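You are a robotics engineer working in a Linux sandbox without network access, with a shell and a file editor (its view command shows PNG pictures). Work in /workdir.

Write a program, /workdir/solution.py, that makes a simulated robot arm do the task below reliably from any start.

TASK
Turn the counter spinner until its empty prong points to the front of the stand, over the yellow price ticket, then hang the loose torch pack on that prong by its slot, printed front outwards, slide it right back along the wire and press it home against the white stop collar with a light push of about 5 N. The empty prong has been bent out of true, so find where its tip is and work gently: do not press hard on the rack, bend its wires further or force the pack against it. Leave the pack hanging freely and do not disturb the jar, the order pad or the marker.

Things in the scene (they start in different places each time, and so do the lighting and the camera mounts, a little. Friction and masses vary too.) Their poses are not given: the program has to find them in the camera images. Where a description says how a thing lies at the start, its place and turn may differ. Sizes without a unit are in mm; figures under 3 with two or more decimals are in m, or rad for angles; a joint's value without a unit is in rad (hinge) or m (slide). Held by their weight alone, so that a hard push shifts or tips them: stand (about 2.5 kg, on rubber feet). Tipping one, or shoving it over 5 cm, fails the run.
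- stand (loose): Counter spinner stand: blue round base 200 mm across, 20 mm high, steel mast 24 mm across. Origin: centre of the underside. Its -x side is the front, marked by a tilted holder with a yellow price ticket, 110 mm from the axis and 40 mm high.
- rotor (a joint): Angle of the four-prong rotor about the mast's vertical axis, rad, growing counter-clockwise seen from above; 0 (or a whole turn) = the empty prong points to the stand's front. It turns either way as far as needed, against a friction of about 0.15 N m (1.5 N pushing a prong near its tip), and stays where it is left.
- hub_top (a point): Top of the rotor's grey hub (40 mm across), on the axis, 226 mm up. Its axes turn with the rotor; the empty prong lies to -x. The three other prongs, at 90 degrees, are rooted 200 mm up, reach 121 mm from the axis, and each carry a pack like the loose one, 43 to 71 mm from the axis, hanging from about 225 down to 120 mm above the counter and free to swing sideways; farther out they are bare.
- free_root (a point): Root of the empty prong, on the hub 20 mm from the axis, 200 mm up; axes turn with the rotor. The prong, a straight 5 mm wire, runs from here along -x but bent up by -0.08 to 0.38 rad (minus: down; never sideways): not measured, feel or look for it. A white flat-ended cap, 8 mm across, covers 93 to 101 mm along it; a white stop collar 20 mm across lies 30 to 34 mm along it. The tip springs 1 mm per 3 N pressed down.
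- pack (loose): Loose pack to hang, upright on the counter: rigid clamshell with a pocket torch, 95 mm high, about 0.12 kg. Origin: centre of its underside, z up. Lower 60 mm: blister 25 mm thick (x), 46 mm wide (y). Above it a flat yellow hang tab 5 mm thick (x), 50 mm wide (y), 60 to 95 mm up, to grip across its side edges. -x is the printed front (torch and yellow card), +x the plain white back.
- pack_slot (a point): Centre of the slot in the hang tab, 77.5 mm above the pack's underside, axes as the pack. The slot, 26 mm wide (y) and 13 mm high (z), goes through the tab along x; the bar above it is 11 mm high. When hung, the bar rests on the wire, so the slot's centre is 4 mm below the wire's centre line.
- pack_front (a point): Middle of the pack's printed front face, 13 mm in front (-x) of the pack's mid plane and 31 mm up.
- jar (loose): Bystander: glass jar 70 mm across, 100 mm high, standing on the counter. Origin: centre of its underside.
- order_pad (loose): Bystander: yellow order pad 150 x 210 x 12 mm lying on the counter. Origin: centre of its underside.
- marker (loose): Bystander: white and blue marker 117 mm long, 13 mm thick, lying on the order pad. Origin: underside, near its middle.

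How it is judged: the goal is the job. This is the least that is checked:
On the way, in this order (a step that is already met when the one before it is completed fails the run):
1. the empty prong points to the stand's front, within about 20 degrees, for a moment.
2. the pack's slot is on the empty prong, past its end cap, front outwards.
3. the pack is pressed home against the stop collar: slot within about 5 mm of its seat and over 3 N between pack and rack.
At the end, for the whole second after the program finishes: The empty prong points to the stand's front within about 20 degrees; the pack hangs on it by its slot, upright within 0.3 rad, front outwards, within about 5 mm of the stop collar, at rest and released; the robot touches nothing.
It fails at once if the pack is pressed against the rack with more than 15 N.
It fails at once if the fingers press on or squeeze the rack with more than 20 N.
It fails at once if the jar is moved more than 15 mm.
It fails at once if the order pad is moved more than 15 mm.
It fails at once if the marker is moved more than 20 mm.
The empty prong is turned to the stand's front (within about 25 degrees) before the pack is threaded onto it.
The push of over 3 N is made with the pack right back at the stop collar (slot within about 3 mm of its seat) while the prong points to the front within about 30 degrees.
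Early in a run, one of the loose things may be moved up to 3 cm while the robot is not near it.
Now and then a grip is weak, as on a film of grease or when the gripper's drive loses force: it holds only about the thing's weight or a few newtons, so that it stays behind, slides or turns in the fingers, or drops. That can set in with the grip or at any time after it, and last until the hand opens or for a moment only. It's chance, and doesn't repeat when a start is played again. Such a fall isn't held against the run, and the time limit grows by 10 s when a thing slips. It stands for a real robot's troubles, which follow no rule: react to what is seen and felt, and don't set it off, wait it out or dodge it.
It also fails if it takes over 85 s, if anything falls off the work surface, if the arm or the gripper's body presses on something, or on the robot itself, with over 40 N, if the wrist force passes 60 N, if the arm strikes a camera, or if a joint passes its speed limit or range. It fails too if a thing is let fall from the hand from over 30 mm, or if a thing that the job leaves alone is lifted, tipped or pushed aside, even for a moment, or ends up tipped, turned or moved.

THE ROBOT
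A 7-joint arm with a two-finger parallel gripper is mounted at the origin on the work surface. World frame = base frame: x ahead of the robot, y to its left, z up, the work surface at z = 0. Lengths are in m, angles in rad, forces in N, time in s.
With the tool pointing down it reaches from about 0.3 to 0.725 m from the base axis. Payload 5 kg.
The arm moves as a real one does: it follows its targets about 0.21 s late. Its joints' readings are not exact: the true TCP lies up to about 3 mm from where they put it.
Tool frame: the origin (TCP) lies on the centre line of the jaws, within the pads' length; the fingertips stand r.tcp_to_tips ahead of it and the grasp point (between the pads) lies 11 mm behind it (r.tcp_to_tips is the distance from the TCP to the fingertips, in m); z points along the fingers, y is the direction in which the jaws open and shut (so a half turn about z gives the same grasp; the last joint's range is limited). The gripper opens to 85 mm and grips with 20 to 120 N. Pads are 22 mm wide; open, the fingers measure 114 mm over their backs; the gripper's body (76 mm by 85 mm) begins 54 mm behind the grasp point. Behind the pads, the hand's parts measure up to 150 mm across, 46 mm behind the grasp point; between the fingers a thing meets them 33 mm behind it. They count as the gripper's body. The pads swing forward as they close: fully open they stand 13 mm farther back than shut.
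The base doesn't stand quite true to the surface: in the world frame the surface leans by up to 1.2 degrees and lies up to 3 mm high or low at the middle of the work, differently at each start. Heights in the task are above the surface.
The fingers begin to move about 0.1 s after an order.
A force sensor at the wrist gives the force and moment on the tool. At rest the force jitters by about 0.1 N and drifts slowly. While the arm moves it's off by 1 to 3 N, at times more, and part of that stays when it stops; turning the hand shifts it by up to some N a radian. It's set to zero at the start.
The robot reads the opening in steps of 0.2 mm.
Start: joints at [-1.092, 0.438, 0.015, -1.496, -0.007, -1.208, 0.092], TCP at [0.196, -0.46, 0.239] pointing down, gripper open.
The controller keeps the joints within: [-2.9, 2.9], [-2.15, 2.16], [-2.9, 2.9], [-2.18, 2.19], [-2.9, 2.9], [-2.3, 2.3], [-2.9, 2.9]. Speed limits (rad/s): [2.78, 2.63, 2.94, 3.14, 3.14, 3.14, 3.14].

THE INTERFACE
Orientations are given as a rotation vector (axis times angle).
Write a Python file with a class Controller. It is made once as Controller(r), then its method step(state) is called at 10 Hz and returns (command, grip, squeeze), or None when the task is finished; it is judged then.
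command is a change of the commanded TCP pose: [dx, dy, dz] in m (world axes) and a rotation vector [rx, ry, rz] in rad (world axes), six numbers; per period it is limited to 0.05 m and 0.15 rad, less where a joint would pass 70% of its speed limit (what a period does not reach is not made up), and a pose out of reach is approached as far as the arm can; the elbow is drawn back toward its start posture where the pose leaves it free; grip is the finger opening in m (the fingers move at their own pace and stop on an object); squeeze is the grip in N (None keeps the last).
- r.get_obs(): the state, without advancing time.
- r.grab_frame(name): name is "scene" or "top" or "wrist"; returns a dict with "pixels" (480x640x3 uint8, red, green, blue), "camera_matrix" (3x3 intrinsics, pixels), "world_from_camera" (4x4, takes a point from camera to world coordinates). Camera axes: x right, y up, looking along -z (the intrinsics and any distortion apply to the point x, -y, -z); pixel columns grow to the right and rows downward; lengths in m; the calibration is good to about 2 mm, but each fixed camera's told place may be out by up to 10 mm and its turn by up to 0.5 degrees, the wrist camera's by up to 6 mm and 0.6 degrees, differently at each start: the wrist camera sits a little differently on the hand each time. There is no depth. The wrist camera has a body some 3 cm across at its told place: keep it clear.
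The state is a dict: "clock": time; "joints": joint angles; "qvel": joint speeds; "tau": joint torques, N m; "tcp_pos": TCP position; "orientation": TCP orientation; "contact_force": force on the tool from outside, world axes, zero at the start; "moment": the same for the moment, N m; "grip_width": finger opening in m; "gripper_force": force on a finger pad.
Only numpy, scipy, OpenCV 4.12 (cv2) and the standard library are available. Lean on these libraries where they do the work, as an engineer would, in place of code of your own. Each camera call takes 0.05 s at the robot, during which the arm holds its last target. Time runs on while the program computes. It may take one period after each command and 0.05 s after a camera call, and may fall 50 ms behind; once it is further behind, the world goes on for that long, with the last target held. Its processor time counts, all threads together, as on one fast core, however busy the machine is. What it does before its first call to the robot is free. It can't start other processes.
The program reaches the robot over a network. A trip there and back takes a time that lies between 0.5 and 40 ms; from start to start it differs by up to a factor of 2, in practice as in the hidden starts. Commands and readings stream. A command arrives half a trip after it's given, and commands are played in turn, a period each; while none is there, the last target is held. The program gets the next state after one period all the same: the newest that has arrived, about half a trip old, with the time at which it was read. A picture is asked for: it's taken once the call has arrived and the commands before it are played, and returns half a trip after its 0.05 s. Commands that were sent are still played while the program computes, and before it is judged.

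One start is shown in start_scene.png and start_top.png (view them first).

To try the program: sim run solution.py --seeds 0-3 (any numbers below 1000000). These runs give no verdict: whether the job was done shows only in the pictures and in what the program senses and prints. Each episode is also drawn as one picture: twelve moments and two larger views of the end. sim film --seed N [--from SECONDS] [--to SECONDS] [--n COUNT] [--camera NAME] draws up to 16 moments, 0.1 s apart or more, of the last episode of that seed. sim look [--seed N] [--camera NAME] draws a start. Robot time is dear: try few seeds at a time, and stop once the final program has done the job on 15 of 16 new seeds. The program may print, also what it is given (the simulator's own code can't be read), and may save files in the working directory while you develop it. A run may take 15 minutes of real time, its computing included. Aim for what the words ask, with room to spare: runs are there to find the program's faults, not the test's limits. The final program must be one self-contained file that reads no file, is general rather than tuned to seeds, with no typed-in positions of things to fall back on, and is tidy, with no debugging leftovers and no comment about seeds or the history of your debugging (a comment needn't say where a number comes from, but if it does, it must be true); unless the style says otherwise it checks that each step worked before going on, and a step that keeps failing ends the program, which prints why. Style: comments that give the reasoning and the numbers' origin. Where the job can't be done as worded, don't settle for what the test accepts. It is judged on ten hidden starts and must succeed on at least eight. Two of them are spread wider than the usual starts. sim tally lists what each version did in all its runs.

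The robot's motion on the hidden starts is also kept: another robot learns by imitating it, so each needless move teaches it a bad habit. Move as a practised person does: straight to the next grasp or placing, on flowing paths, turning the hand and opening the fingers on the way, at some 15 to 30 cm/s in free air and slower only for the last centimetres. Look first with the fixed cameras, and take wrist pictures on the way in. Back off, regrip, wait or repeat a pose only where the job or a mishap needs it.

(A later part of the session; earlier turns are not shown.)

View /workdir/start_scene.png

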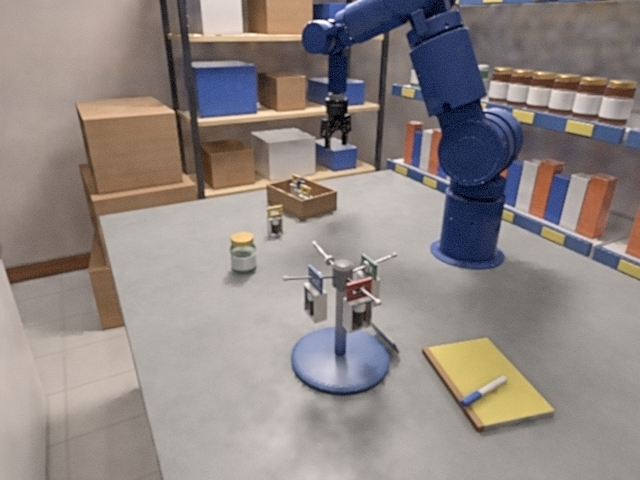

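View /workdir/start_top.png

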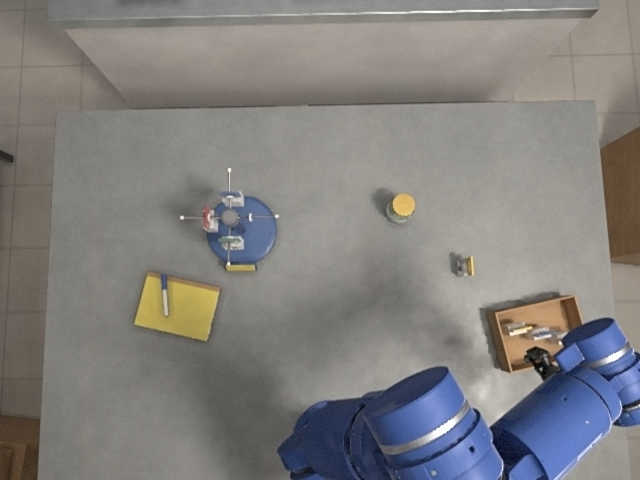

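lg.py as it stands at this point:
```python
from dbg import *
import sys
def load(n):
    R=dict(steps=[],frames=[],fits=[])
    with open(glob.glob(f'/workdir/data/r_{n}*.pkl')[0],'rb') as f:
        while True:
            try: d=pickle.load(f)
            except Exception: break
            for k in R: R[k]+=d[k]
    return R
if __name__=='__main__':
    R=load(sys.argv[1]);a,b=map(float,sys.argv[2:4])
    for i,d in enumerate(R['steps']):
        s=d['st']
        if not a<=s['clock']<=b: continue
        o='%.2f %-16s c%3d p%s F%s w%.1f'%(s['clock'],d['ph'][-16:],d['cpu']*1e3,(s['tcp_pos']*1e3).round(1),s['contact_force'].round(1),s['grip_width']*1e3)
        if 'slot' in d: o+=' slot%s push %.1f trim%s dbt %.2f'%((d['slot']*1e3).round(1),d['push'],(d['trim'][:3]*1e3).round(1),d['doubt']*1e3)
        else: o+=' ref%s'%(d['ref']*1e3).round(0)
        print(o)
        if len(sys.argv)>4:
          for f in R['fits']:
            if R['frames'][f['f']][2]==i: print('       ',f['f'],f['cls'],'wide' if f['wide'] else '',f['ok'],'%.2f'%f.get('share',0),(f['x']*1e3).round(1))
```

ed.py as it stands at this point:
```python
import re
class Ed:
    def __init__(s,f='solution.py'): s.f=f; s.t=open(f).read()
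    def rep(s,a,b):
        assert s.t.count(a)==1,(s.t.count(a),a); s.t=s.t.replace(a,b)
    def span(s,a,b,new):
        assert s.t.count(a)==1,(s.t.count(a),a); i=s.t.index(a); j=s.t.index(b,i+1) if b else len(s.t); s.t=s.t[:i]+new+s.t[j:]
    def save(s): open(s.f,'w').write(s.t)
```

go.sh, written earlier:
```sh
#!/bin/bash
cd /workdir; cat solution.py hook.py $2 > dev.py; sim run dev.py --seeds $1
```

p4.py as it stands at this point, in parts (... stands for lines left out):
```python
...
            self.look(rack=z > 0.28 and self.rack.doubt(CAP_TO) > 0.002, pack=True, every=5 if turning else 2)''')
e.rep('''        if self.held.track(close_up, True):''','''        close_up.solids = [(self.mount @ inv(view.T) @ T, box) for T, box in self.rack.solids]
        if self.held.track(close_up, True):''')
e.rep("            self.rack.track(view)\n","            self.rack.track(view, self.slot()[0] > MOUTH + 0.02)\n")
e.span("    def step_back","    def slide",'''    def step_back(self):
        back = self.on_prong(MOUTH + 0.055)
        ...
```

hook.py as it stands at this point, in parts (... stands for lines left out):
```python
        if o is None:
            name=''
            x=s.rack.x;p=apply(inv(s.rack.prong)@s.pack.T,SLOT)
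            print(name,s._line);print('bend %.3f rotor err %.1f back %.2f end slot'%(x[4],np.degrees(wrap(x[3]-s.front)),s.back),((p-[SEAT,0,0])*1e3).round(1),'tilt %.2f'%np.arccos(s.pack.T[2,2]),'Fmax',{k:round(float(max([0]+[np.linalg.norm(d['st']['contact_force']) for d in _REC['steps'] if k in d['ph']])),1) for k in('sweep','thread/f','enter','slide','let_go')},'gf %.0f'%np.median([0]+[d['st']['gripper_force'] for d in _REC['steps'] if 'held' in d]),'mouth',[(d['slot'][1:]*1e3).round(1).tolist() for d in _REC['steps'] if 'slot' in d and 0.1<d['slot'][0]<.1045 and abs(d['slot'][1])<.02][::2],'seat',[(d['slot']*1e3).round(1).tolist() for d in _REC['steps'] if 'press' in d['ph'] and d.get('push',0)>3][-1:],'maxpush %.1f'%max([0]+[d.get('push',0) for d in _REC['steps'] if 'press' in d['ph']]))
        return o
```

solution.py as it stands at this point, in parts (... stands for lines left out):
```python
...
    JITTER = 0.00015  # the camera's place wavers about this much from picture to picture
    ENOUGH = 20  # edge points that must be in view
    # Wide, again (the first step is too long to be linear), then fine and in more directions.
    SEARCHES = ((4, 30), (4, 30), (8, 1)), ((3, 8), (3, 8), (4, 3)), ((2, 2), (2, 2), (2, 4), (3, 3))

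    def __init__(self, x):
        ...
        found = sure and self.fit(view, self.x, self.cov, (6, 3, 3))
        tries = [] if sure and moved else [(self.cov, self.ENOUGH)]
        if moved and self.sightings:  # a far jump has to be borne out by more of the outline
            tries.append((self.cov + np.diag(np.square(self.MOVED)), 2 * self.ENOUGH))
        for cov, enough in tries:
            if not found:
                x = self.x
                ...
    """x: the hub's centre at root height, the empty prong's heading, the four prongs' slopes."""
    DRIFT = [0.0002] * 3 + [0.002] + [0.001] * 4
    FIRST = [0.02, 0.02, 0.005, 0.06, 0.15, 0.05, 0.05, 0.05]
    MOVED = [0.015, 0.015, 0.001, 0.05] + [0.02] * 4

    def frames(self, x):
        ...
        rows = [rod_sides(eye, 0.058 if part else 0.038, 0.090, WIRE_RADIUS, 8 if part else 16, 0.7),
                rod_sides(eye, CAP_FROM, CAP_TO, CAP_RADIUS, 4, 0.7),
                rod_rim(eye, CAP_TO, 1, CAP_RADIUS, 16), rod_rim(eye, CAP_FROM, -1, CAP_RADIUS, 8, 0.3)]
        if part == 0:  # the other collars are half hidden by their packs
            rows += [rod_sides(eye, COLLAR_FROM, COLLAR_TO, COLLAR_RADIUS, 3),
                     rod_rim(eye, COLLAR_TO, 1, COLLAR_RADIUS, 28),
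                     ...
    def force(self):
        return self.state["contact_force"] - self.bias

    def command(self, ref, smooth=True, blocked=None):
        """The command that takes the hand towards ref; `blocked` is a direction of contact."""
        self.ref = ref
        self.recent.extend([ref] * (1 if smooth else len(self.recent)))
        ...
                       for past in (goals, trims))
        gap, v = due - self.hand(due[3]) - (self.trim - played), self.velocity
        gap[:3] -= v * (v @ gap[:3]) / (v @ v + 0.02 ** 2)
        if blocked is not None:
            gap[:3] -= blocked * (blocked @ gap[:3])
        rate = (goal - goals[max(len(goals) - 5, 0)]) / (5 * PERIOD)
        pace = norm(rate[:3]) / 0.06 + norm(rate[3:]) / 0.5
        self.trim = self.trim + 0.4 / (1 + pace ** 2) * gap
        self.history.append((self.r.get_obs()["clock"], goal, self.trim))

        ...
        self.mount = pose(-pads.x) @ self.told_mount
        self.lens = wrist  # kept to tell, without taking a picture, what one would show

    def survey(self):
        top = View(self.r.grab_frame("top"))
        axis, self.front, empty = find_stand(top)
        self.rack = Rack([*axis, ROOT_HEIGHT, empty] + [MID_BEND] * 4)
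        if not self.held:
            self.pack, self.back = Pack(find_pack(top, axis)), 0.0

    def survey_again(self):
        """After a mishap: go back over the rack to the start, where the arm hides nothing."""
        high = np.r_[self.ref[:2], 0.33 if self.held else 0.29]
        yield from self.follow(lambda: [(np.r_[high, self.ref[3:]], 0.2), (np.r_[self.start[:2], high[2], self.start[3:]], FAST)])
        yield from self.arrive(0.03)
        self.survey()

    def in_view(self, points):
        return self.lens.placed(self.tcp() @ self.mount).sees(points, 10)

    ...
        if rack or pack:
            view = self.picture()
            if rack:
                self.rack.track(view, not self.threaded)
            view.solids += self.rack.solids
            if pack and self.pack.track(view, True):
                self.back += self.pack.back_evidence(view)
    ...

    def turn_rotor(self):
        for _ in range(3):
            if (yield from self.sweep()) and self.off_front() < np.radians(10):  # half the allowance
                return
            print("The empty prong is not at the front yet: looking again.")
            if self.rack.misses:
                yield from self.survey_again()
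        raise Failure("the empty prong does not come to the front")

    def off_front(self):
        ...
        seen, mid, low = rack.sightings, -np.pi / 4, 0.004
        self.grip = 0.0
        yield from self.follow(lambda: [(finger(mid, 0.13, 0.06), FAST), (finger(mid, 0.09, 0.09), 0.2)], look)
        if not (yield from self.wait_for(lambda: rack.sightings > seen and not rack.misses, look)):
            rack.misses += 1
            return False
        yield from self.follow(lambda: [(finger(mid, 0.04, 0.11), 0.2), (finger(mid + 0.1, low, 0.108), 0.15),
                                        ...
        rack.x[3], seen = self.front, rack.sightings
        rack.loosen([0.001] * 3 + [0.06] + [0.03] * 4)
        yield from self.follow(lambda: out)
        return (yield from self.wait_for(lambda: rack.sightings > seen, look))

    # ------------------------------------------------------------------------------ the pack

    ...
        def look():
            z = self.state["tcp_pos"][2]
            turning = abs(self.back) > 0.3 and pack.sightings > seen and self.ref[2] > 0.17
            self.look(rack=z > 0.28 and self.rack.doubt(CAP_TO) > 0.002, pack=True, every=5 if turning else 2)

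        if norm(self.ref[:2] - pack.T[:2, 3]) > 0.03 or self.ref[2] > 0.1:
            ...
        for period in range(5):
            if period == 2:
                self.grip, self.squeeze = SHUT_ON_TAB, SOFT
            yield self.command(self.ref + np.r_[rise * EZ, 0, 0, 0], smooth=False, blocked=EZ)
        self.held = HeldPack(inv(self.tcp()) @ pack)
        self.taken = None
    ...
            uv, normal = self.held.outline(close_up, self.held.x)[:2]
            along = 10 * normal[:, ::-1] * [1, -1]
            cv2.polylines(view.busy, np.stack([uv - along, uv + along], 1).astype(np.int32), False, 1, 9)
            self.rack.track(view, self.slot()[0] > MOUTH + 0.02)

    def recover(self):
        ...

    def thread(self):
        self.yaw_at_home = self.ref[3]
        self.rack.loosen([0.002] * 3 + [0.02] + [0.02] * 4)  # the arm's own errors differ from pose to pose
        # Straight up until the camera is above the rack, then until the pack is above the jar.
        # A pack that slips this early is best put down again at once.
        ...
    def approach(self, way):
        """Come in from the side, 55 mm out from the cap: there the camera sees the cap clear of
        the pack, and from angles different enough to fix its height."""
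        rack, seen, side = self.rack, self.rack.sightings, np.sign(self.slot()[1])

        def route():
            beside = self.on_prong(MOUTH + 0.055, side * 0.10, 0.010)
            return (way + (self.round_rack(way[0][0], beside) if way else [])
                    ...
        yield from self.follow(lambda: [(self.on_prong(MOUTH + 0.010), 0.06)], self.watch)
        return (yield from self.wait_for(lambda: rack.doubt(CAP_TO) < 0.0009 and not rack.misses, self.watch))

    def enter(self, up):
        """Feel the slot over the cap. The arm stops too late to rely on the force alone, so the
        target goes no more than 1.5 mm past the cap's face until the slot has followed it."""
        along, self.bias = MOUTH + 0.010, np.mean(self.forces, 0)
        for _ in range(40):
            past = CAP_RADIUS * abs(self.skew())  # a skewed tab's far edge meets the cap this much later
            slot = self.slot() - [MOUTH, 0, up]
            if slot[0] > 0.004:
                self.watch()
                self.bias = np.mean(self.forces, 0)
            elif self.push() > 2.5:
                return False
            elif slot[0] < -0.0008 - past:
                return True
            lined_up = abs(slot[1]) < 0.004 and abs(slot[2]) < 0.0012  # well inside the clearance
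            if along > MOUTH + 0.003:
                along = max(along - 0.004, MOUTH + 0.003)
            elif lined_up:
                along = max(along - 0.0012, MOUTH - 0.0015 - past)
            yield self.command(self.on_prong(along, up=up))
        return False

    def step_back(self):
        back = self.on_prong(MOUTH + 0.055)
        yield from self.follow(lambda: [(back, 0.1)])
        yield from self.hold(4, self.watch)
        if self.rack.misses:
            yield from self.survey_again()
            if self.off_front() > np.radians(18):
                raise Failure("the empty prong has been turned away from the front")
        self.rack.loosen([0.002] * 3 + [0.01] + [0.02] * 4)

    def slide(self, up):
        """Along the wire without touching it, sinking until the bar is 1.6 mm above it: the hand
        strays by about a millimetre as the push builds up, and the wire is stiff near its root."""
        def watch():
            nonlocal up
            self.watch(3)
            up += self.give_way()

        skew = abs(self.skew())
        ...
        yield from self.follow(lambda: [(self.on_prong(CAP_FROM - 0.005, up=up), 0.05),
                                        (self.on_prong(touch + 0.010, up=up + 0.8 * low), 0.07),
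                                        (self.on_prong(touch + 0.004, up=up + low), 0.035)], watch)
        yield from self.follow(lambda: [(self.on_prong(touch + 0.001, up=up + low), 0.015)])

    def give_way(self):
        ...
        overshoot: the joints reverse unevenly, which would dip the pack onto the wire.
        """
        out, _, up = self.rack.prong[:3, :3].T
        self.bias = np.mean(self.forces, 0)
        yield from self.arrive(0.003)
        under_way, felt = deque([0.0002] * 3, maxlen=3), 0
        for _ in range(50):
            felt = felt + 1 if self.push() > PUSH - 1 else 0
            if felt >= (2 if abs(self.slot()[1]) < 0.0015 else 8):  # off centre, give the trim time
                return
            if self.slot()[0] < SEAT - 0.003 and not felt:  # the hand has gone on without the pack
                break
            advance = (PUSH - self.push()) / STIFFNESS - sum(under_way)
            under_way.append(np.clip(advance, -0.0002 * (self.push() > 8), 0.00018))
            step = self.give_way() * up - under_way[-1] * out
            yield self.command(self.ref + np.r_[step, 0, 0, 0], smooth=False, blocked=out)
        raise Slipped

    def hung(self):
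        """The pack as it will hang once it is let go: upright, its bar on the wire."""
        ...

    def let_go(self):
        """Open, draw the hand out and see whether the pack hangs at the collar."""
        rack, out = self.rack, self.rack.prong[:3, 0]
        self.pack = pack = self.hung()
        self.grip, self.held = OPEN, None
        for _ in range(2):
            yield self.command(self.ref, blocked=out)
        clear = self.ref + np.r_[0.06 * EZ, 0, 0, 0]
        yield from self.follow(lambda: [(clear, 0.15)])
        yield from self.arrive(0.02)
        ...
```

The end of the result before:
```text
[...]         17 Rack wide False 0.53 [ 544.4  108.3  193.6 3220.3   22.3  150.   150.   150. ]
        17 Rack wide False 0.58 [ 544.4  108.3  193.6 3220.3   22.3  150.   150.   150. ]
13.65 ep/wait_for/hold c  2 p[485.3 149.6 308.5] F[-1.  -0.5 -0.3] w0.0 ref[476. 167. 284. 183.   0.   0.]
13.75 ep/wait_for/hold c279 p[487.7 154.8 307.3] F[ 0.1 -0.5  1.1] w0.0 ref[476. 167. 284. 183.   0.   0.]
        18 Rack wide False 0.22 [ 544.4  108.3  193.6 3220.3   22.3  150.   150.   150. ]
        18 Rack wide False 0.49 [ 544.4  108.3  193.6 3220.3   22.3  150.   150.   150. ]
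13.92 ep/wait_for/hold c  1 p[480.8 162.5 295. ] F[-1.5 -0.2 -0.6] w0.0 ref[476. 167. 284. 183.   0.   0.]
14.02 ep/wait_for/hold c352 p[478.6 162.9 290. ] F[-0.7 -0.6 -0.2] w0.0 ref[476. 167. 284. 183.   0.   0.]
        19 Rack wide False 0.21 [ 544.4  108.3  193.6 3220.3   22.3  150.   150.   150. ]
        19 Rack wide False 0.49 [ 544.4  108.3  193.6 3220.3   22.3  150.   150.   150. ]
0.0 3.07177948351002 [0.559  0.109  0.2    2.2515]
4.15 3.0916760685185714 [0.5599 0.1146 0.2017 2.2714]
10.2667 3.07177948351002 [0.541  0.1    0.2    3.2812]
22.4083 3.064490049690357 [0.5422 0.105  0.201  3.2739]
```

```bash
cd /workdir; export OPENBLAS_NUM_THREADS=1; mkdir -p data/keep; cp data/r_* data/keep/; cat > bench.py <<'E'
from lg import *
import solution as S,time,os
from multiprocessing import Pool
if not os.path.exists('data/cases.pk'):
    cases=[]
    for fn in glob.glob('data/r_*'):
        R=load(fn[7:14]);fits=[f for f in R['fits'] if f['cls']=='Rack' and f['ok']]
        end=fits[-1]['x'];prevph=None;cnt=0
        for f in fits:
            n,fr,k=R['frames'][f['f']];d=R['steps'][k];ph=d['ph']
            kind='C' if 'approach' in ph else 'B' if ('sweep' in ph and abs(S.wrap(f['x'][3]-d['front']))<.1 and d['st']['tcp_pos'][2]>.28) else 'A' if 'sweep' in ph and d['st']['tcp_pos'][2]>.27 else None
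            if not kind or f['share']<.8: continue
            x=f['x'].copy();x[4]=end[4] if kind!='A' or f['cov'][4,4]>.03**2 else x[4]
            if kind=='C': x=end.copy()
            if kind=='C' and d['slot'][0]<.14: continue
            cases.append((kind,fr,f['T'],x,d['st']['grip_width'],d.get('held'),fn[7:10],f['f']))
    pickle.dump(cases,open('data/cases.pk','wb'))
cases=pickle.load(open('data/cases.pk','rb'))
HE=np.linalg.inv(S.pose(D[0]['obs']['tcp_pos'],D[0]['obs']['orientation']))@S.View(D[0]['wrist']).T
def one(a):
    i,rep=a;kind,fr,T,x,w,held,_,_=cases[i];rng=np.random.default_rng(i*10+rep);v=S.View(fr);tcp=v.T@np.linalg.inv(HE);v.T=T;h=w/2
    for s in(-1,1): v.solids+=[(tcp,((-.013,s*h,-.035),(.013,s*(h+.016),.01))),(tcp,((-.021,s*.012,-.07),(.021,s*.07,-.03)))]
    if held is not None: v.solids+=[(tcp@held,b) for b in(S.BLISTER,S.TAB)]
    y=x.copy();a=rng.uniform(0,6.3);y[:2]+=rng.uniform(.01,.04 if kind=='A' else .03)*np.array([np.cos(a),np.sin(a)])
    if kind=='A':
        y[2]=.2;y[3]+=rng.uniform(-.07,.07);y[4:]=.15;m=S.Rack(y)
    else:
        y[3]+=rng.uniform(-1,1)*(.25 if kind=='B' else .04);y[5:]+=rng.normal(0,.02,3);m=S.Rack(y);m.sightings=5;m.cov=np.diag(np.square([.001,.001,.001,.06 if kind=='B' else .02,.03,.03,.03,.03]))
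        if rep%2: m.x[4]=.15;m.cov[4,4]=.15**2
    t=time.process_time();ok=m.track(v,True);t=time.process_time()-t
    P=S.Rack(x).along([0,.1],[0]);vis=v.sees(P)
    e=np.abs(m.x-x);good=(e[:2].max()<.004 and e[3]<.04) if kind!='C' else np.linalg.norm(m.along([.1],[0])-P[1])<.008
    return kind,ok,good,t
if __name__=='__main__':
  for code in sys.argv[1:] or ['']:
    exec(code)
    with Pool(4) as p: r=p.map(one,[(i,k) for i in range(len(cases)) for k in range(4)])
    print(code[:150]);print('   ',*['%s n=%d found %.2f wrong %.2f t %.3f |'%(k,len(q),np.mean([a[1]&a[2] for a in q]),np.mean([a[1]&~np.bool_(a[2]) for a in q]),np.median([a[3] for a in q])) for k in 'ABC' for q in [[a for a in r if a[0]==k]]])
E
python3 bench.py '' 'S.Rack.MOVED=[.012,.012,.001,.09]+[.02]*4' 'S.Model.SEARCHES=((5,22),(5,22),(6,6)),((3,5),(3,5),(4,3),(5,2)),((2,2),(2,2),(2,2),(3,4))' 'S.Model.SEARCHES=((6,18),(6,18),(7,6)),((3,3),(3,3),(4,3),(5,5)),((2,2),(2,2),(2,2),(3,3),(4,1))'
```

```text

    A n=120 found 0.97 wrong 0.03 t 0.229 | B n=0 found nan wrong nan t nan | C n=140 found 0.41 wrong 0.10 t 0.296 |
S.Rack.MOVED=[.012,.012,.001,.09]+[.02]*4
    A n=120 found 0.97 wrong 0.03 t 0.210 | B n=0 found nan wrong nan t nan | C n=140 found 0.42 wrong 0.07 t 0.307 |
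S.Model.SEARCHES=((5,22),(5,22),(6,6)),((3,5),(3,5),(4,3),(5,2)),((2,2),(2,2),(2,2),(3,4))
    A n=120 found 0.97 wrong 0.03 t 0.249 | B n=0 found nan wrong nan t nan | C n=140 found 0.35 wrong 0.09 t 0.309 |
S.Model.SEARCHES=((6,18),(6,18),(7,6)),((3,3),(3,3),(4,3),(5,5)),((2,2),(2,2),(2,2),(3,3),(4,1))
    A n=120 found 0.95 wrong 0.04 t 0.183 | B n=0 found nan wrong nan t nan | C n=140 found 0.36 wrong 0.08 t 0.241 |
numpy/_core/fromnumeric.py:3860: RuntimeWarning: Mean of empty slice.
  return _methods._mean(a, axis=axis, dtype=dtype,
numpy/_core/_methods.py:144: RuntimeWarning: invalid value encountered in scalar divide
  ret = ret.dtype.type(ret / rcount)
```

```bash
cd /workdir; export OPENBLAS_NUM_THREADS=1; rm data/cases.pk; python3 - <<'E'
from ed import *
b=Ed('bench.py')
b.rep("('sweep' in ph and abs(S.wrap(f['x'][3]-d['front']))<.1 and d['st']['tcp_pos'][2]>.28)","(('sweep' in ph or 'pick' in ph) and abs(S.wrap(f['x'][3]-d['front']))<.1 and d['st']['tcp_pos'][2]>.23)")
b.rep("np.linalg.norm(m.along([.1],[0])-P[1])<.008","np.linalg.norm(v.project(m.along([.1],[0]))-v.project(P[1]))<6")
b.rep("if kind!='C' else","if kind not in 'CN' else")
b.rep("rng.uniform(.01,.04 if kind=='A' else .03)*","(rng.uniform(.01,.04 if kind=='A' else .03) if kind!='N' else .002)*")
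b.rep("    if held is not None","    if kind=='C' and rep>1: kind='N'\n    if held is not None")
b.rep("'ABC'","'ABCN'")
b.save()
E
python3 bench.py '' 'S.Rack.MOVED=[.012,.012,.001,.09]+[.02]*4' 'S.Model.SEARCHES=((5,22),(5,22),(6,6)),((3,5),(3,5),(4,3),(5,2)),((2,2),(2,2),(2,2),(3,4))' 'S.Model.SEARCHES=((5,26),(5,26),(8,6)),((3,8),(3,8),(4,3)),((2,2),(2,2),(2,4),(3,3))' 2>&1 | grep -v -i warn
```

```text

    A n=120 found 0.98 wrong 0.02 t 0.220 | B n=48 found 0.56 wrong 0.04 t 0.332 | C n=70 found 0.41 wrong 0.10 t 0.308 | N n=70 found 0.87 wrong 0.06 t 0.167 |
S.Rack.MOVED=[.012,.012,.001,.09]+[.02]*4
    A n=120 found 0.98 wrong 0.02 t 0.230 | B n=48 found 0.62 wrong 0.04 t 0.310 | C n=70 found 0.36 wrong 0.13 t 0.321 | N n=70 found 0.86 wrong 0.07 t 0.169 |
S.Model.SEARCHES=((5,22),(5,22),(6,6)),((3,5),(3,5),(4,3),(5,2)),((2,2),(2,2),(2,2),(3,4))
    A n=120 found 0.97 wrong 0.03 t 0.253 | B n=48 found 0.75 wrong 0.08 t 0.350 | C n=70 found 0.29 wrong 0.10 t 0.303 | N n=70 found 0.81 wrong 0.09 t 0.164 |
S.Model.SEARCHES=((5,26),(5,26),(8,6)),((3,8),(3,8),(4,3)),((2,2),(2,2),(2,4),(3,3))
    A n=120 found 0.97 wrong 0.03 t 0.247 | B n=48 found 0.75 wrong 0.06 t 0.352 | C n=70 found 0.34 wrong 0.09 t 0.313 | N n=70 found 0.84 wrong 0.09 t 0.155 |
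```

```bash
cd /workdir; export OPENBLAS_NUM_THREADS=1; cat > bview.py <<'E'
from bench import *
import bench
S.Rack.MOVED=[.012,.012,.001,.09]+[.02]*4
last={}
f0=S.Model.fit
def fit(s,v,x,cov,re):
    last.update(m=s,v=v,x0=x.copy());return f0(s,v,x,cov,re)
S.Model.fit=fit
ims=[];want=sys.argv[1]
for i in range(len(cases)):
    for k in range(4):
        kk=cases[i][0] if not(cases[i][0]=='C' and k>1) else 'N'
        if kk!=want or len(ims)>=12: continue
        last.clear();r=one((i,k))
        if not(r[1] and r[2]) and last:
            im=cases[i][1]['pixels'][...,::-1].copy();m,v=last['m'],last['v']
            for x,c in((last['x0'],(255,128,0)),(m.x,(0,255,0) if r[1] else (0,0,255))):
                for p in m.outline(v,x)[0]: cv2.circle(im,tuple(np.int32(p)),1,c,-1)
            cv2.putText(im,'%s %d %d'%(cases[i][6],cases[i][7],k),(5,470),0,.7,(0,255,255),2);ims.append(cv2.resize(im,(480,360),interpolation=cv2.INTER_AREA))
            if want!='N': break
sheet(ims,4,'pics/%s.png'%want)
E
python3 bview.py N & python3 bview.py C & python3 bview.py B; wait
```

View /workdir/pics/N.png

View /workdir/pics/C.png

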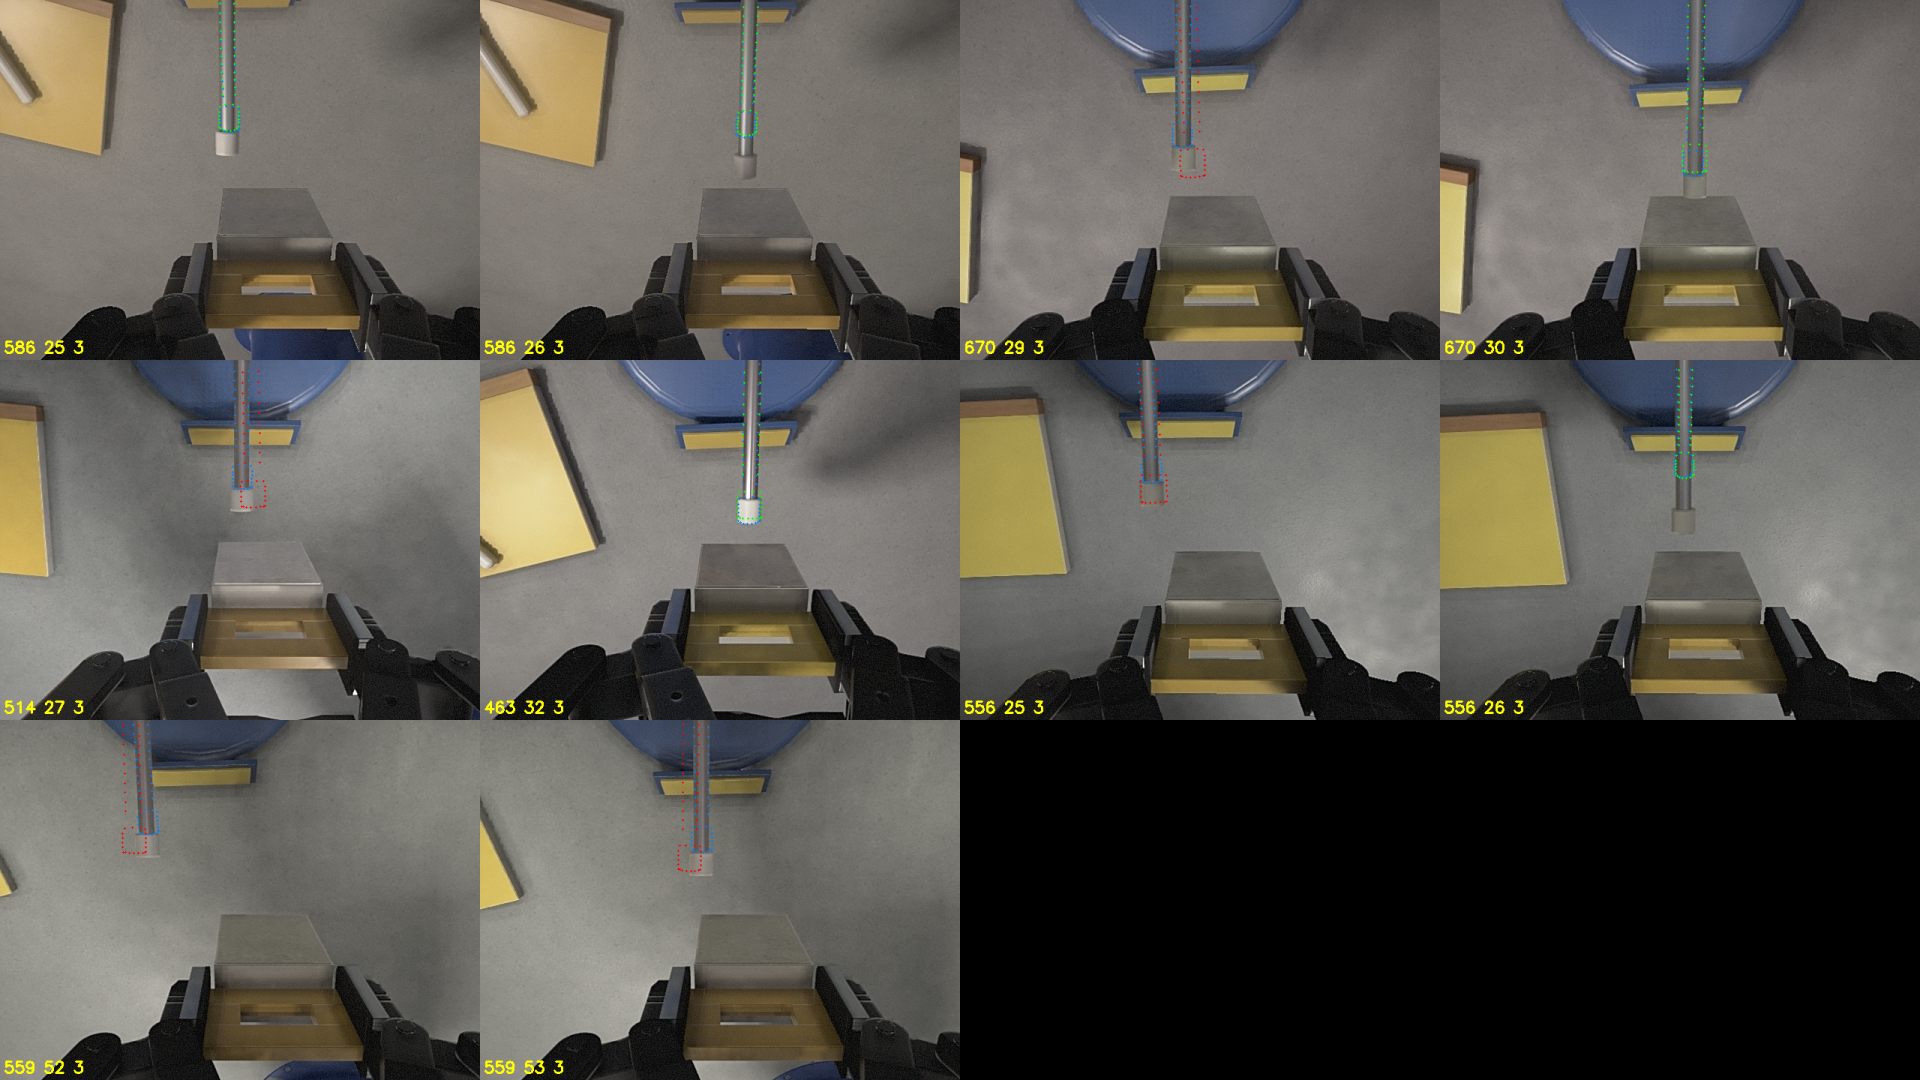

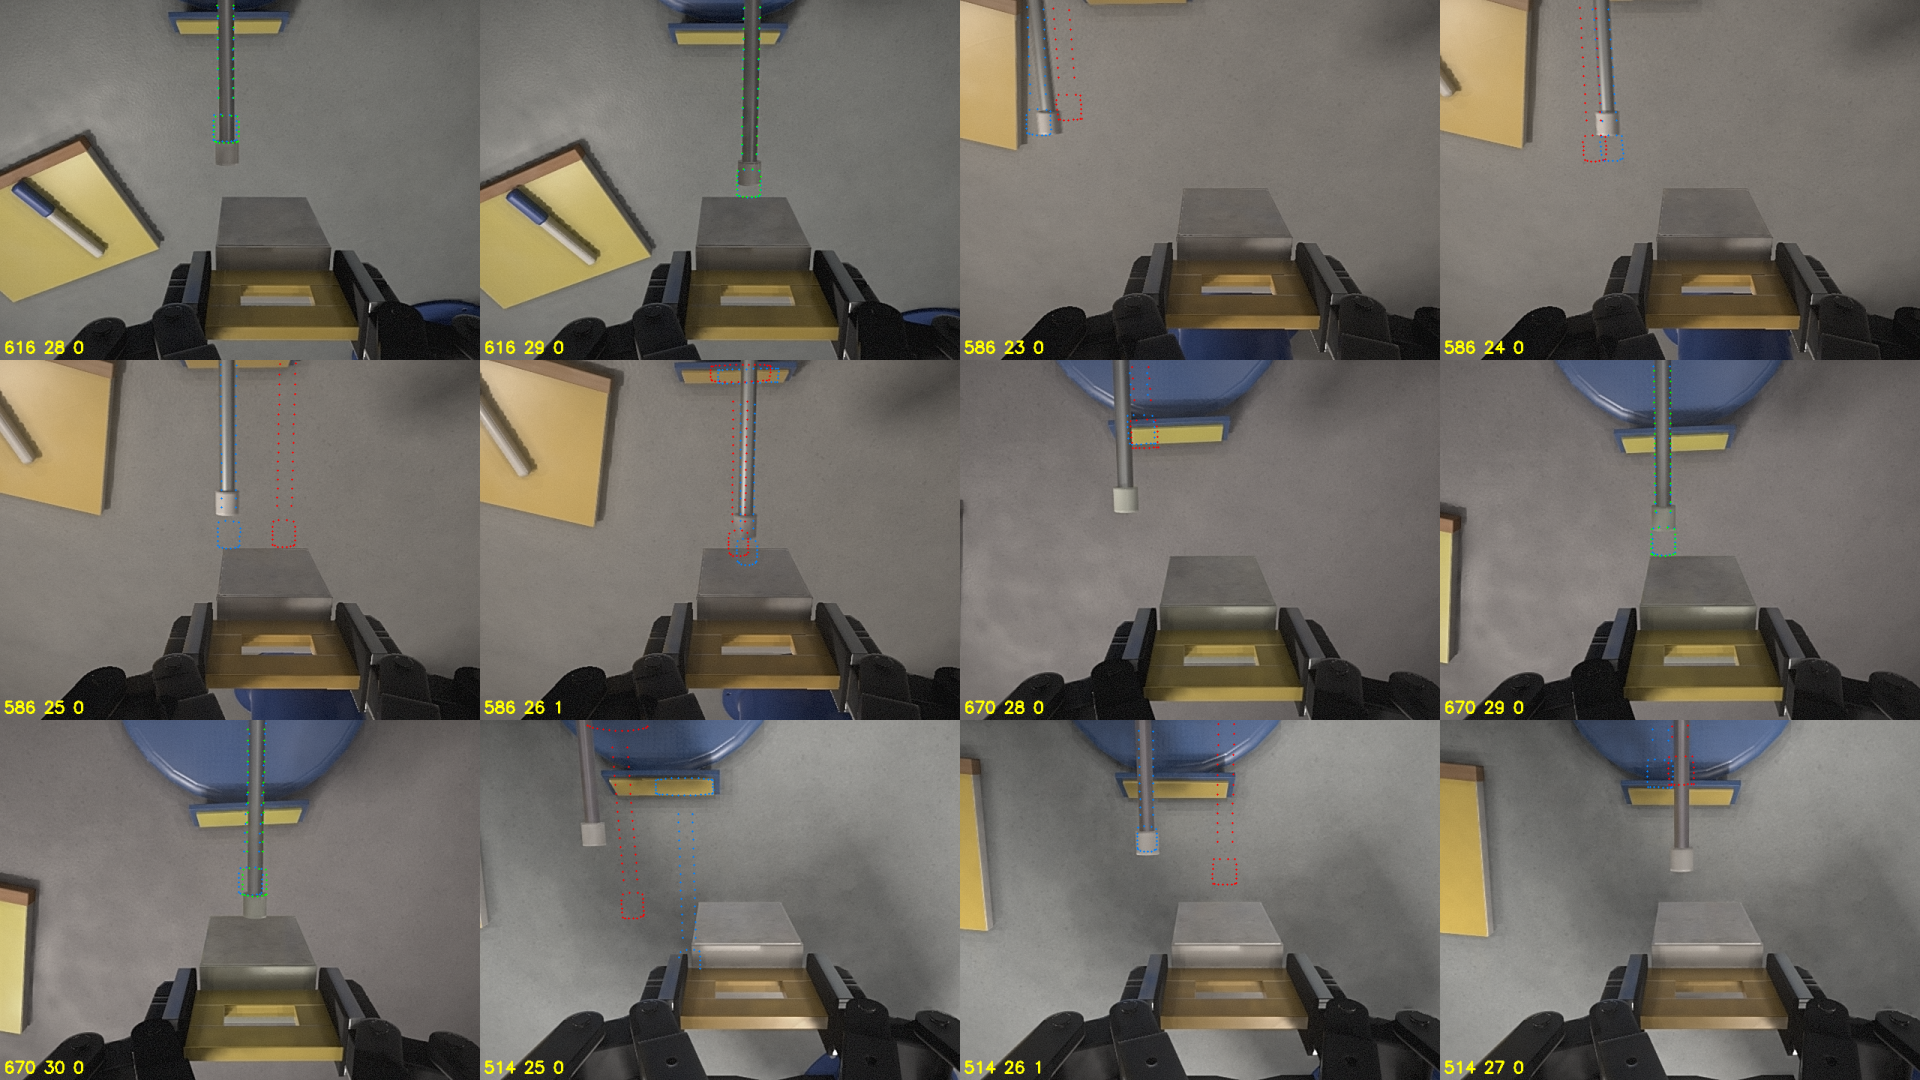

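```bash
cd /workdir; export OPENBLAS_NUM_THREADS=1; python3 - <<'E'
from lg import *
import solution as S
for fn in glob.glob('data/r_*'):
    R=load(fn[7:14]);k=[i for i,d in enumerate(R['steps']) if 'thread' in d['ph']][0]
    F=[f for f in R['fits'] if f['cls']=='Rack' and f['ok']];a=[f for f in F if R['frames'][f['f']][2]<k][-1];b=[f for f in F if 'enter' in R['steps'][R['frames'][f['f']][2]]['ph']][-1]
    m=S.Rack(a['x']);m.cov=a['cov'];print(fn[7:14],'%.1f'%(m.doubt(.1)*1e3),(S.apply(np.linalg.inv(m.prong),S.Rack(b['x']).along([.1],[0]))[0]*1e3-[100,0,0]).round(1),((b['x']-a['x'])[:5]*1e3).round(1),'C fits',''.join('+' if f['ok'] else '-' for f in R['fits'] if f['cls']=='Rack' and R['frames'][f['f']][2]>k),'held',''.join('+' if f['ok'] else '-' for f in R['fits'] if f['cls']=='HeldPack'))
E
cat > p6.py <<'E'
from ed import *
e=Ed()
e.rep("((4, 30), (4, 30), (8, 1)),","((5, 24), (5, 24), (7, 4)),")
e.rep("MOVED = [0.015, 0.015, 0.001, 0.05]","MOVED = [0.013, 0.013, 0.001, 0.07]")
e.rep('''            tries.append((self.cov + np.diag(np.square(self.MOVED)), 2 * self.ENOUGH))
''','''            unproven = self.sightings < 2 or self.misses > 1  # the last fit itself may have been wrong
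            tries.append((self.cov + np.diag(np.square(self.FIRST if unproven else self.MOVED)), 2 * self.ENOUGH))
''')
e.rep('''        if part == 0:  # the other''','''        if eye[0] < CAP_FROM:  # where the dark wire goes into the cap: clear even in the hand's shadow
            rows.append(rod_rim(eye, CAP_FROM, 1, WIRE_RADIUS, 10))
        if part == 0:  # the other''')
e.rep('''                self.rack.track(view, not self.threaded)
''','''                # Far searches need the hub: a lone wire looks the same all along its length.
                hub = view.sees(self.rack.x[None, :3] + 0.026 * EZ, -40)[0]
                self.rack.track(view, hub and not self.threaded)
''')
e.rep("self.rack.track(view, self.slot()[0] > MOUTH + 0.02)","self.rack.track(view)")
e.rep("rack.sightings > seen and not rack.misses, look)):\n            rack.misses","rack.sightings > seen + 1 and not rack.misses, look)):\n            rack.misses")
e.rep('''        return (yield from self.wait_for(lambda: rack.sightings > seen, look))
''','''
        def look_round():
            if rack.sightings == seen:  # a nudge during the push leaves the rotor up to 0.3 rad off
                rack.x[3] = self.front + (0, 0, 0.2, -0.2)[rack.misses % 4]
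            look()

        return (yield from self.wait_for(lambda: rack.sightings > seen, look_round))
''')
e.rep("np.radians(10):  # half the allowance","np.radians(12):  # 20 are allowed")
e.rep('''self.look(rack=z > 0.28 and self.rack.doubt(CAP_TO) > 0.002, pack''','''self.look(rack=z > 0.28, pack''')
e.rep("self.rack.loosen([0.002] * 3 + [0.02] + [0.02] * 4)  #","self.rack.loosen(Rack.ELSEWHERE)  #")
e.rep("        self.rack.loosen(Rack.ELSEWHERE)  # the arm's own errors differ from pose to pose\n","")
e.rep("    MOVED = [0.013","    ELSEWHERE = [0.0015] * 3 + [0.01] * 5  # the arm's own errors differ from one pose to another\n    MOVED = [0.013")
e.rep("np.sign(self.slot()[1])\n","np.sign(self.slot()[1])\n        rack.loosen(rack.ELSEWHERE)\n")
e.span("    def step_back","    def slide",'''    def step_back(self):
        """Draw back, and if the prong is not where it was, look at the whole rack from above."""
        rack, back = self.rack, self.on_prong(MOUTH + 0.06)
        yield from self.follow(lambda: [(back, 0.1)])
        yield from self.hold(4, self.watch)
        if rack.misses:
            high = np.r_[back[:2], rack.x[2] + 0.15, back[3], 0, 0]  # the pack's foot clears the cap
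            over = np.r_[rack.x[:2] + 0.05 * towards(rack.x[3])[:2], high[2:]]
            yield from self.follow(lambda: [(high, 0.2), (over, 0.2)])
            yield from self.arrive(0.02)
            seen = rack.sightings
            yield from self.insist(lambda: rack.sightings > seen + 1, lambda: self.look(rack=True), "the rack")
            if self.off_front() > np.radians(18):
                raise Failure("the empty prong has been turned away from the front")
            yield from self.follow(lambda: [(np.r_[self.on_prong(MOUTH + 0.07)[:2], high[2:]], 0.2)])

''')
e.span("    def survey(self):","    def in_view",'''    def survey(self):
        top = View(self.r.grab_frame("top"))
        axis, self.front, empty = find_stand(top)
        self.rack = Rack([*axis, ROOT_HEIGHT, empty] + [MID_BEND] * 4)
        self.pack, self.back = Pack(find_pack(top, axis)), 0.0

    def stand_aside(self):
        """After a mishap: go back, above the rack, to the start, where the arm hides nothing."""
        up, aside = self.ref.copy(), self.start.copy()
        up[2] = aside[2] = 0.29
        yield from self.follow(lambda: [(up, 0.2), (aside, FAST)])
        yield from self.arrive(0.03)

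''')
e.rep("                yield from self.survey_again()\n","                yield from self.stand_aside()\n                self.survey()\n")
e.rep('''        rate = (goal - goals''','''        for part, slack in ((gap[:3], 0.0002), (gap[3:], 0.004)):  # chasing less only makes joints jerk
            part *= max(1 - slack / (norm(part) + 1e-9), 0)
        rate = (goal - goals''')
e.rep("def command(self, ref, smooth=True, blocked=None):","def command(self, ref, smooth=True, touching=False):")
e.rep("towards ref; `blocked` is a direction of contact.","towards ref.")
e.rep("        if blocked is not None:\n            gap[:3] -= blocked * (blocked @ gap[:3])\n","")
e.rep("        self.trim = self.trim + 0.4 / (1 + pace ** 2) * gap","        if not touching:\n            self.trim = self.trim + 0.4 / (1 + pace ** 2) * gap")
e.rep("blocked=EZ","touching=True")
e.span("    def enter(self","    def step_back",'''    def enter(self, up):
        """Feel the slot over the cap, and say whether it went.

        It sets off from 8 mm out once it is lined up, and then keeps an even 15 mm/s, at which the
        joints run truer than when creeping. The arm stops too late to rely on the force alone,
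        so the target goes only 1.5 mm past the cap's face until the slot has followed it there.
        """
        along, bumps, self.bias = MOUTH + 0.010, 0, np.mean(self.forces, 0)
        for _ in range(70):
            past = CAP_RADIUS * abs(self.skew())  # a skewed tab's far edge meets the cap this much later
            slot = self.slot() - [MOUTH, 0, up]
            lined_up = abs(slot[1]) < 0.005 and abs(slot[2]) < 0.0012 + max(slot[0] - 0.009, 0) / 8
            if slot[0] > 0.006:
                self.watch()
            if self.push() > 2.5 and along < MOUTH + 0.008:
                along, bumps = MOUTH + 0.008, bumps + 1
                if bumps == 2 or slot[0] > 0.003:
                    return False
            elif slot[0] < -0.0008 - past and along < MOUTH:
                return True
            elif along != MOUTH + 0.008 or (lined_up and slot[0] > 0.006):
                stop = MOUTH + 0.008 if along > MOUTH + 0.008 and not lined_up else MOUTH - 0.0015 - past
                along = max(along - 0.0015, stop)
            yield self.command(self.on_prong(along, up=up), touching=self.push() > 1.5)
        return False

''')
e.rep("self.on_prong(touch + 0.001, up","self.on_prong(touch + 0.0012, up")
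e.span("        self.bias = np.mean(self.forces, 0)\n        yield from self.arrive(0.003)\n        under","    def hung",'''        self.bias = np.mean(self.forces, 0)
        under_way, felt = deque([0.0003] * 3, maxlen=3), 0
        for period in range(50):
            push = self.push()
            felt = felt + 1 if push > PUSH - 1 else 0
            if felt == 2:
                return
            if self.slot()[0] < SEAT - 0.003 and not felt:  # the hand has gone on without the pack
                break
            advance = (PUSH + 0.5 - push) / STIFFNESS - sum(under_way)
            under_way.append(np.clip(advance, 0, 0.00018) if period > 2 else 0.0002)
            step = self.give_way() * up - under_way[-1] * out * (period > 2)
            yield self.command(self.ref + np.r_[step, 0, 0, 0], smooth=period < 3, touching=push > 1)
        raise Slipped

''')
e.rep('''        rack, out = self.rack, self.rack.prong[:3, 0]
        self.pack = pack = self.hung()
        self.grip, self.held = OPEN, None
        for _ in range(2):
            yield self.command(self.ref, blocked=out)
''','''        rack, pack = self.rack, self.hung()
        self.pack, self.held = pack, None
        # Hung a little off centre, the pack would rock for a long time. Opening slowly lets it
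        # lean on a pad until it hangs still.
        for self.grip in (*np.arange(0.0502, 0.0525, 0.0005), OPEN):
            yield self.command(self.ref, touching=True)
''')
e.save()
h=Ed('hook.py');h.rep("for d in _REC['steps'] if 'press' in d['ph']]))","for d in _REC['steps'] if 'press' in d['ph']]+[(d['st']['contact_force']-d['bias'])@s.rack.prong[:3,0] for d in _REC['steps'] if 'let_go' in d['ph']]))");h.save()
E
python3 p6.py; python3 bench.py '' 2>&1 | grep found;  rm data/r_*; ./go.sh 3,5,6,9,10,12,13,14 linger.py | grep -v picture
```

```text
616_130 1.2 [-0.6  0.9 -1.9] [  0.2  -0.7  -0.8   2.8 -12.9] C fits +++++++++++++ held +++++++++++++++++++++
586_157 1.6 [ 0.6  0.3 -3.8] [ -0.7  -0.4   0.1  -0.2 -36.7] C fits +++++++++++++ held +++++++++++++++++++++
670_181 1.6 [ 0.6 -0.3 -0.8] [ -0.4  -0.1   1.6  -3.  -23.1] C fits ++++++++++++ held ++++++++++++++++++++++
514_121 1.4 [-0.3  0.8 -0.5] [ 0.3  0.1 -0.1  8.4 -4.4] C fits ++++++++++++-- held ++++++++++++++++++++
463_196 1.4 [-0.5  1.6  2.9] [ 0.3 -1.6  1.   1.1 18.5] C fits ++++++++++++ held ++++++++++++++++++++++
610_043 1.2 [ 0.2  1.3 -1.8] [-0.3 -0.8 -0.9  5.  -8.5] C fits +++++++++++++ held ++++++++++++++++++++++++
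556_187 1.2 [ 0.7  1.1 -1.6] [ -0.7  -0.9  -0.2   2.8 -13.4] C fits ++++++++++++ held ++++++++++++++++++++
559_109 1.4 [ 0.5  0.8 -3. ] [ -0.3  -0.2   1.3   4.6 -41.8] C fits +++++++++++++ held ++++++++++++++++++++++
    A n=120 found 0.97 wrong 0.02 t 0.250 | B n=48 found 0.71 wrong 0.04 t 0.333 | C n=70 found 0.59 wrong 0.00 t 0.324 | N n=70 found 0.93 wrong 0.04 t 0.162 |
seed 3: ran (24.95 s, 0.23 s of it while the program computed)
  peaks (forces smoothed over 0.04 s; joint_speed as a share of its limit): {'wrist_N': 17.12, 'joint_speed': 0.41}
  printed:
    610_043
    [  1. -46.] [ 13. -33.] [  1. -51.] [  3. -45.] [  8. -34.]
    The pack hangs against the collar.
      sweep@0.0 pick@6.0 thread@12.2 approach@12.6 enter@17.2 slide@18.7 press@20.2 let_go@21.3 _let_go@22.8 end@23.6
    bend 0.105 rotor err -11.6 back 1.46 end slot [-0.2  0.4 -4.4] tilt 0.03 Fmax {'sweep': 5.1, 'thread/f': 17.3, 'enter': 1.8, 'slide': 1.8, 'let_go': 6.3} gf 42 mouth [[-0.3, -0.1], [-0.4, -0.2], [-0.3, -0.1], [-0.4, 0.2]] seat [[37.4, 1.3, -2.3]] maxpush 5.7
seed 5: ran (24.0 s, 0.13 s of it while the program computed)
  peaks (forces smoothed over 0.04 s; joint_speed as a share of its limit): {'wrist_N': 7.29, 'joint_speed': 0.29}
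  printed:
    463_196
    [ 19. -38.] [ 26. -37.] [ 17. -51.] [ 21. -39.] [ 24. -32.]
    The pack hangs against the collar.
      sweep@0.0 pick@6.1 thread@11.4 approach@11.9 enter@16.4 slide@17.9 press@19.5 let_go@20.4 _let_go@21.9 end@22.7
    bend 0.100 rotor err -2.1 back 1.21 end slot [-0.1  0.5 -4. ] tilt 0.04 Fmax {'sweep': 4.4, 'thread/f': 1.3, 'enter': 1.3, 'slide': 1.3, 'let_go': 7.3} gf 45 mouth [[-0.5, -0.2], [-0.4, -0.2], [-0.2, -0.2], [-0.3, 0.1]] seat [[36.8, 2.2, -2.1]] maxpush 7.5
seed 6: ran (23.19 s, 0.29 s of it while the program computed)
  peaks (forces smoothed over 0.04 s; joint_speed as a share of its limit): {'wrist_N': 5.65, 'joint_speed': 0.39}
  printed:
    559_109
    [52.  1.] [51.  1.] [52.  3.] [52.  3.] [51.  2.]
    The pack hangs against the collar.
      sweep@0.0 pick@6.1 thread@10.2 approach@10.7 enter@14.9 slide@16.2 press@17.8 let_go@19.6 _let_go@21.1 end@21.9
    bend 0.229 rotor err -0.1 back 2.03 end slot [ 0.9 -1.2 -4. ] tilt 0.05 Fmax {'sweep': 4.4, 'thread/f': 1.6, 'enter': 1.6, 'slide': 2.0, 'let_go': 6.4} gf 45 mouth [[1.0, 0.4], [-0.1, -0.0], [-0.6, -0.1]] seat [[38.4, -0.5, -2.0]] maxpush 6.1
seed 9: ran (23.3 s, 0.27 s of it while the program computed)
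  peaks (forces smoothed over 0.04 s; joint_speed as a share of its limit): {'wrist_N': 9.55, 'joint_speed': 0.23}
  printed:
    586_157
    [117.  19.] [117.  20.] [117.  19.] [117.  19.] [116.  19.]
    The pack hangs against the collar.
      sweep@0.0 pick@7.1 thread@10.7 approach@11.1 enter@14.8 slide@16.3 press@17.9 let_go@19.7 _let_go@21.1 end@22.0
    bend 0.355 rotor err -0.3 back -1.39 end slot [-2.2  0.2 -3.9] tilt 0.12 Fmax {'sweep': 4.3, 'thread/f': 8.7, 'enter': 2.1, 'slide': 3.1, 'let_go': 5.2} gf 42 mouth [[1.2, 1.7], [0.6, 1.2]] seat [[36.9, 0.0, -2.2]] maxpush 5.4
seed 10: ran (21.75 s, 0.31 s of it while the program computed)
  peaks (forces smoothed over 0.04 s; joint_speed as a share of its limit): {'wrist_N': 15.23, 'joint_speed': 0.26}
  printed:
    625_002
    [ 8. -8.] [ 9. -7.] [10. -1.] [ 9. -3.] [ 8. -5.]
    The pack hangs against the collar.
      sweep@0.0 pick@7.6 thread@10.6 approach@11.0 enter@13.9 slide@15.3 press@16.8 let_go@18.1 _let_go@19.6 end@20.4
    bend -0.001 rotor err 0.6 back -1.22 end slot [ 0.3 -1.1 -3.8] tilt 0.01 Fmax {'sweep': 4.2, 'thread/f': 17.3, 'enter': 1.9, 'slide': 2.0, 'let_go': 5.7} gf 45 mouth [[1.6, 0.3], [2.7, 0.1]] seat [[37.2, -0.3, -2.5]] maxpush 5.6
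seed 12: ran (23.64 s, 0.26 s of it while the program computed)
  peaks (forces smoothed over 0.04 s; joint_speed as a share of its limit): {'wrist_N': 7.89, 'joint_speed': 0.53}
  printed:
    490_085
    [-5.  4.] [-3.  4.] [-3.  4.] [-3.  4.] [-3.  4.]
    The pack hangs against the collar.
      sweep@0.0 pick@6.7 thread@11.7 approach@12.1 enter@16.1 slide@17.4 press@18.9 let_go@20.1 _let_go@21.5 end@22.3
    bend 0.014 rotor err -1.2 back -1.73 end slot [ 0.1 -0.9 -3.2] tilt 0.00 Fmax {'sweep': 3.7, 'thread/f': 1.7, 'enter': 1.7, 'slide': 1.7, 'let_go': 8.4} gf 45 mouth [[0.1, -0.1], [0.0, -0.3], [0.1, 0.3]] seat [[37.4, -0.1, -2.9]] maxpush 8.4
seed 13: ran (24.32 s, 0.46 s of it while the program computed)
  peaks (forces smoothed over 0.04 s; joint_speed as a share of its limit): {'wrist_N': 5.46, 'joint_speed': 0.36}
  printed:
    505_097
    [140. -23.] [137. -23.] [139. -23.] [144. -22.] [139. -22.]
    The pack hangs against the collar.
      sweep@0.0 pick@6.0 thread@10.9 approach@11.3 enter@15.6 slide@17.1 press@18.6 let_go@20.7 _let_go@22.2 end@23.0
    bend 0.365 rotor err -1.3 back 1.27 end slot [-2.1 -0.1 -3.7] tilt 0.14 Fmax {'sweep': 3.8, 'thread/f': 2.1, 'enter': 1.6, 'slide': 1.8, 'let_go': 4.8} gf 45 mouth [[0.5, -0.0], [-0.6, -0.1]] seat [[37.0, -0.4, -2.4]] maxpush 5.9
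seed 14: ran (22.96 s, 0.33 s of it while the program computed)
  peaks (forces smoothed over 0.04 s; joint_speed as a share of its limit): {'wrist_N': 22.25, 'joint_speed': 0.37}
  printed:
    637_022
    [12. -3.] [32.  2.] [18. -4.] [17. -1.] [24.  1.]
    The pack hangs against the collar.
      sweep@0.0 pick@7.2 thread@10.7 approach@11.3 enter@14.5 slide@15.9 press@17.4 let_go@19.4 _let_go@20.8 end@21.6
    bend 0.160 rotor err -0.6 back -1.24 end slot [ 0.6 -0.2 -4.3] tilt 0.02 Fmax {'sweep': 4.2, 'thread/f': 20.8, 'enter': 1.6, 'slide': 1.5, 'let_go': 6.6} gf 41 mouth [[-0.1, -0.1], [-0.5, -0.3], [-0.4, -0.1]] seat [[37.6, 0.4, -2.2]] maxpush 6.9
8 run
```

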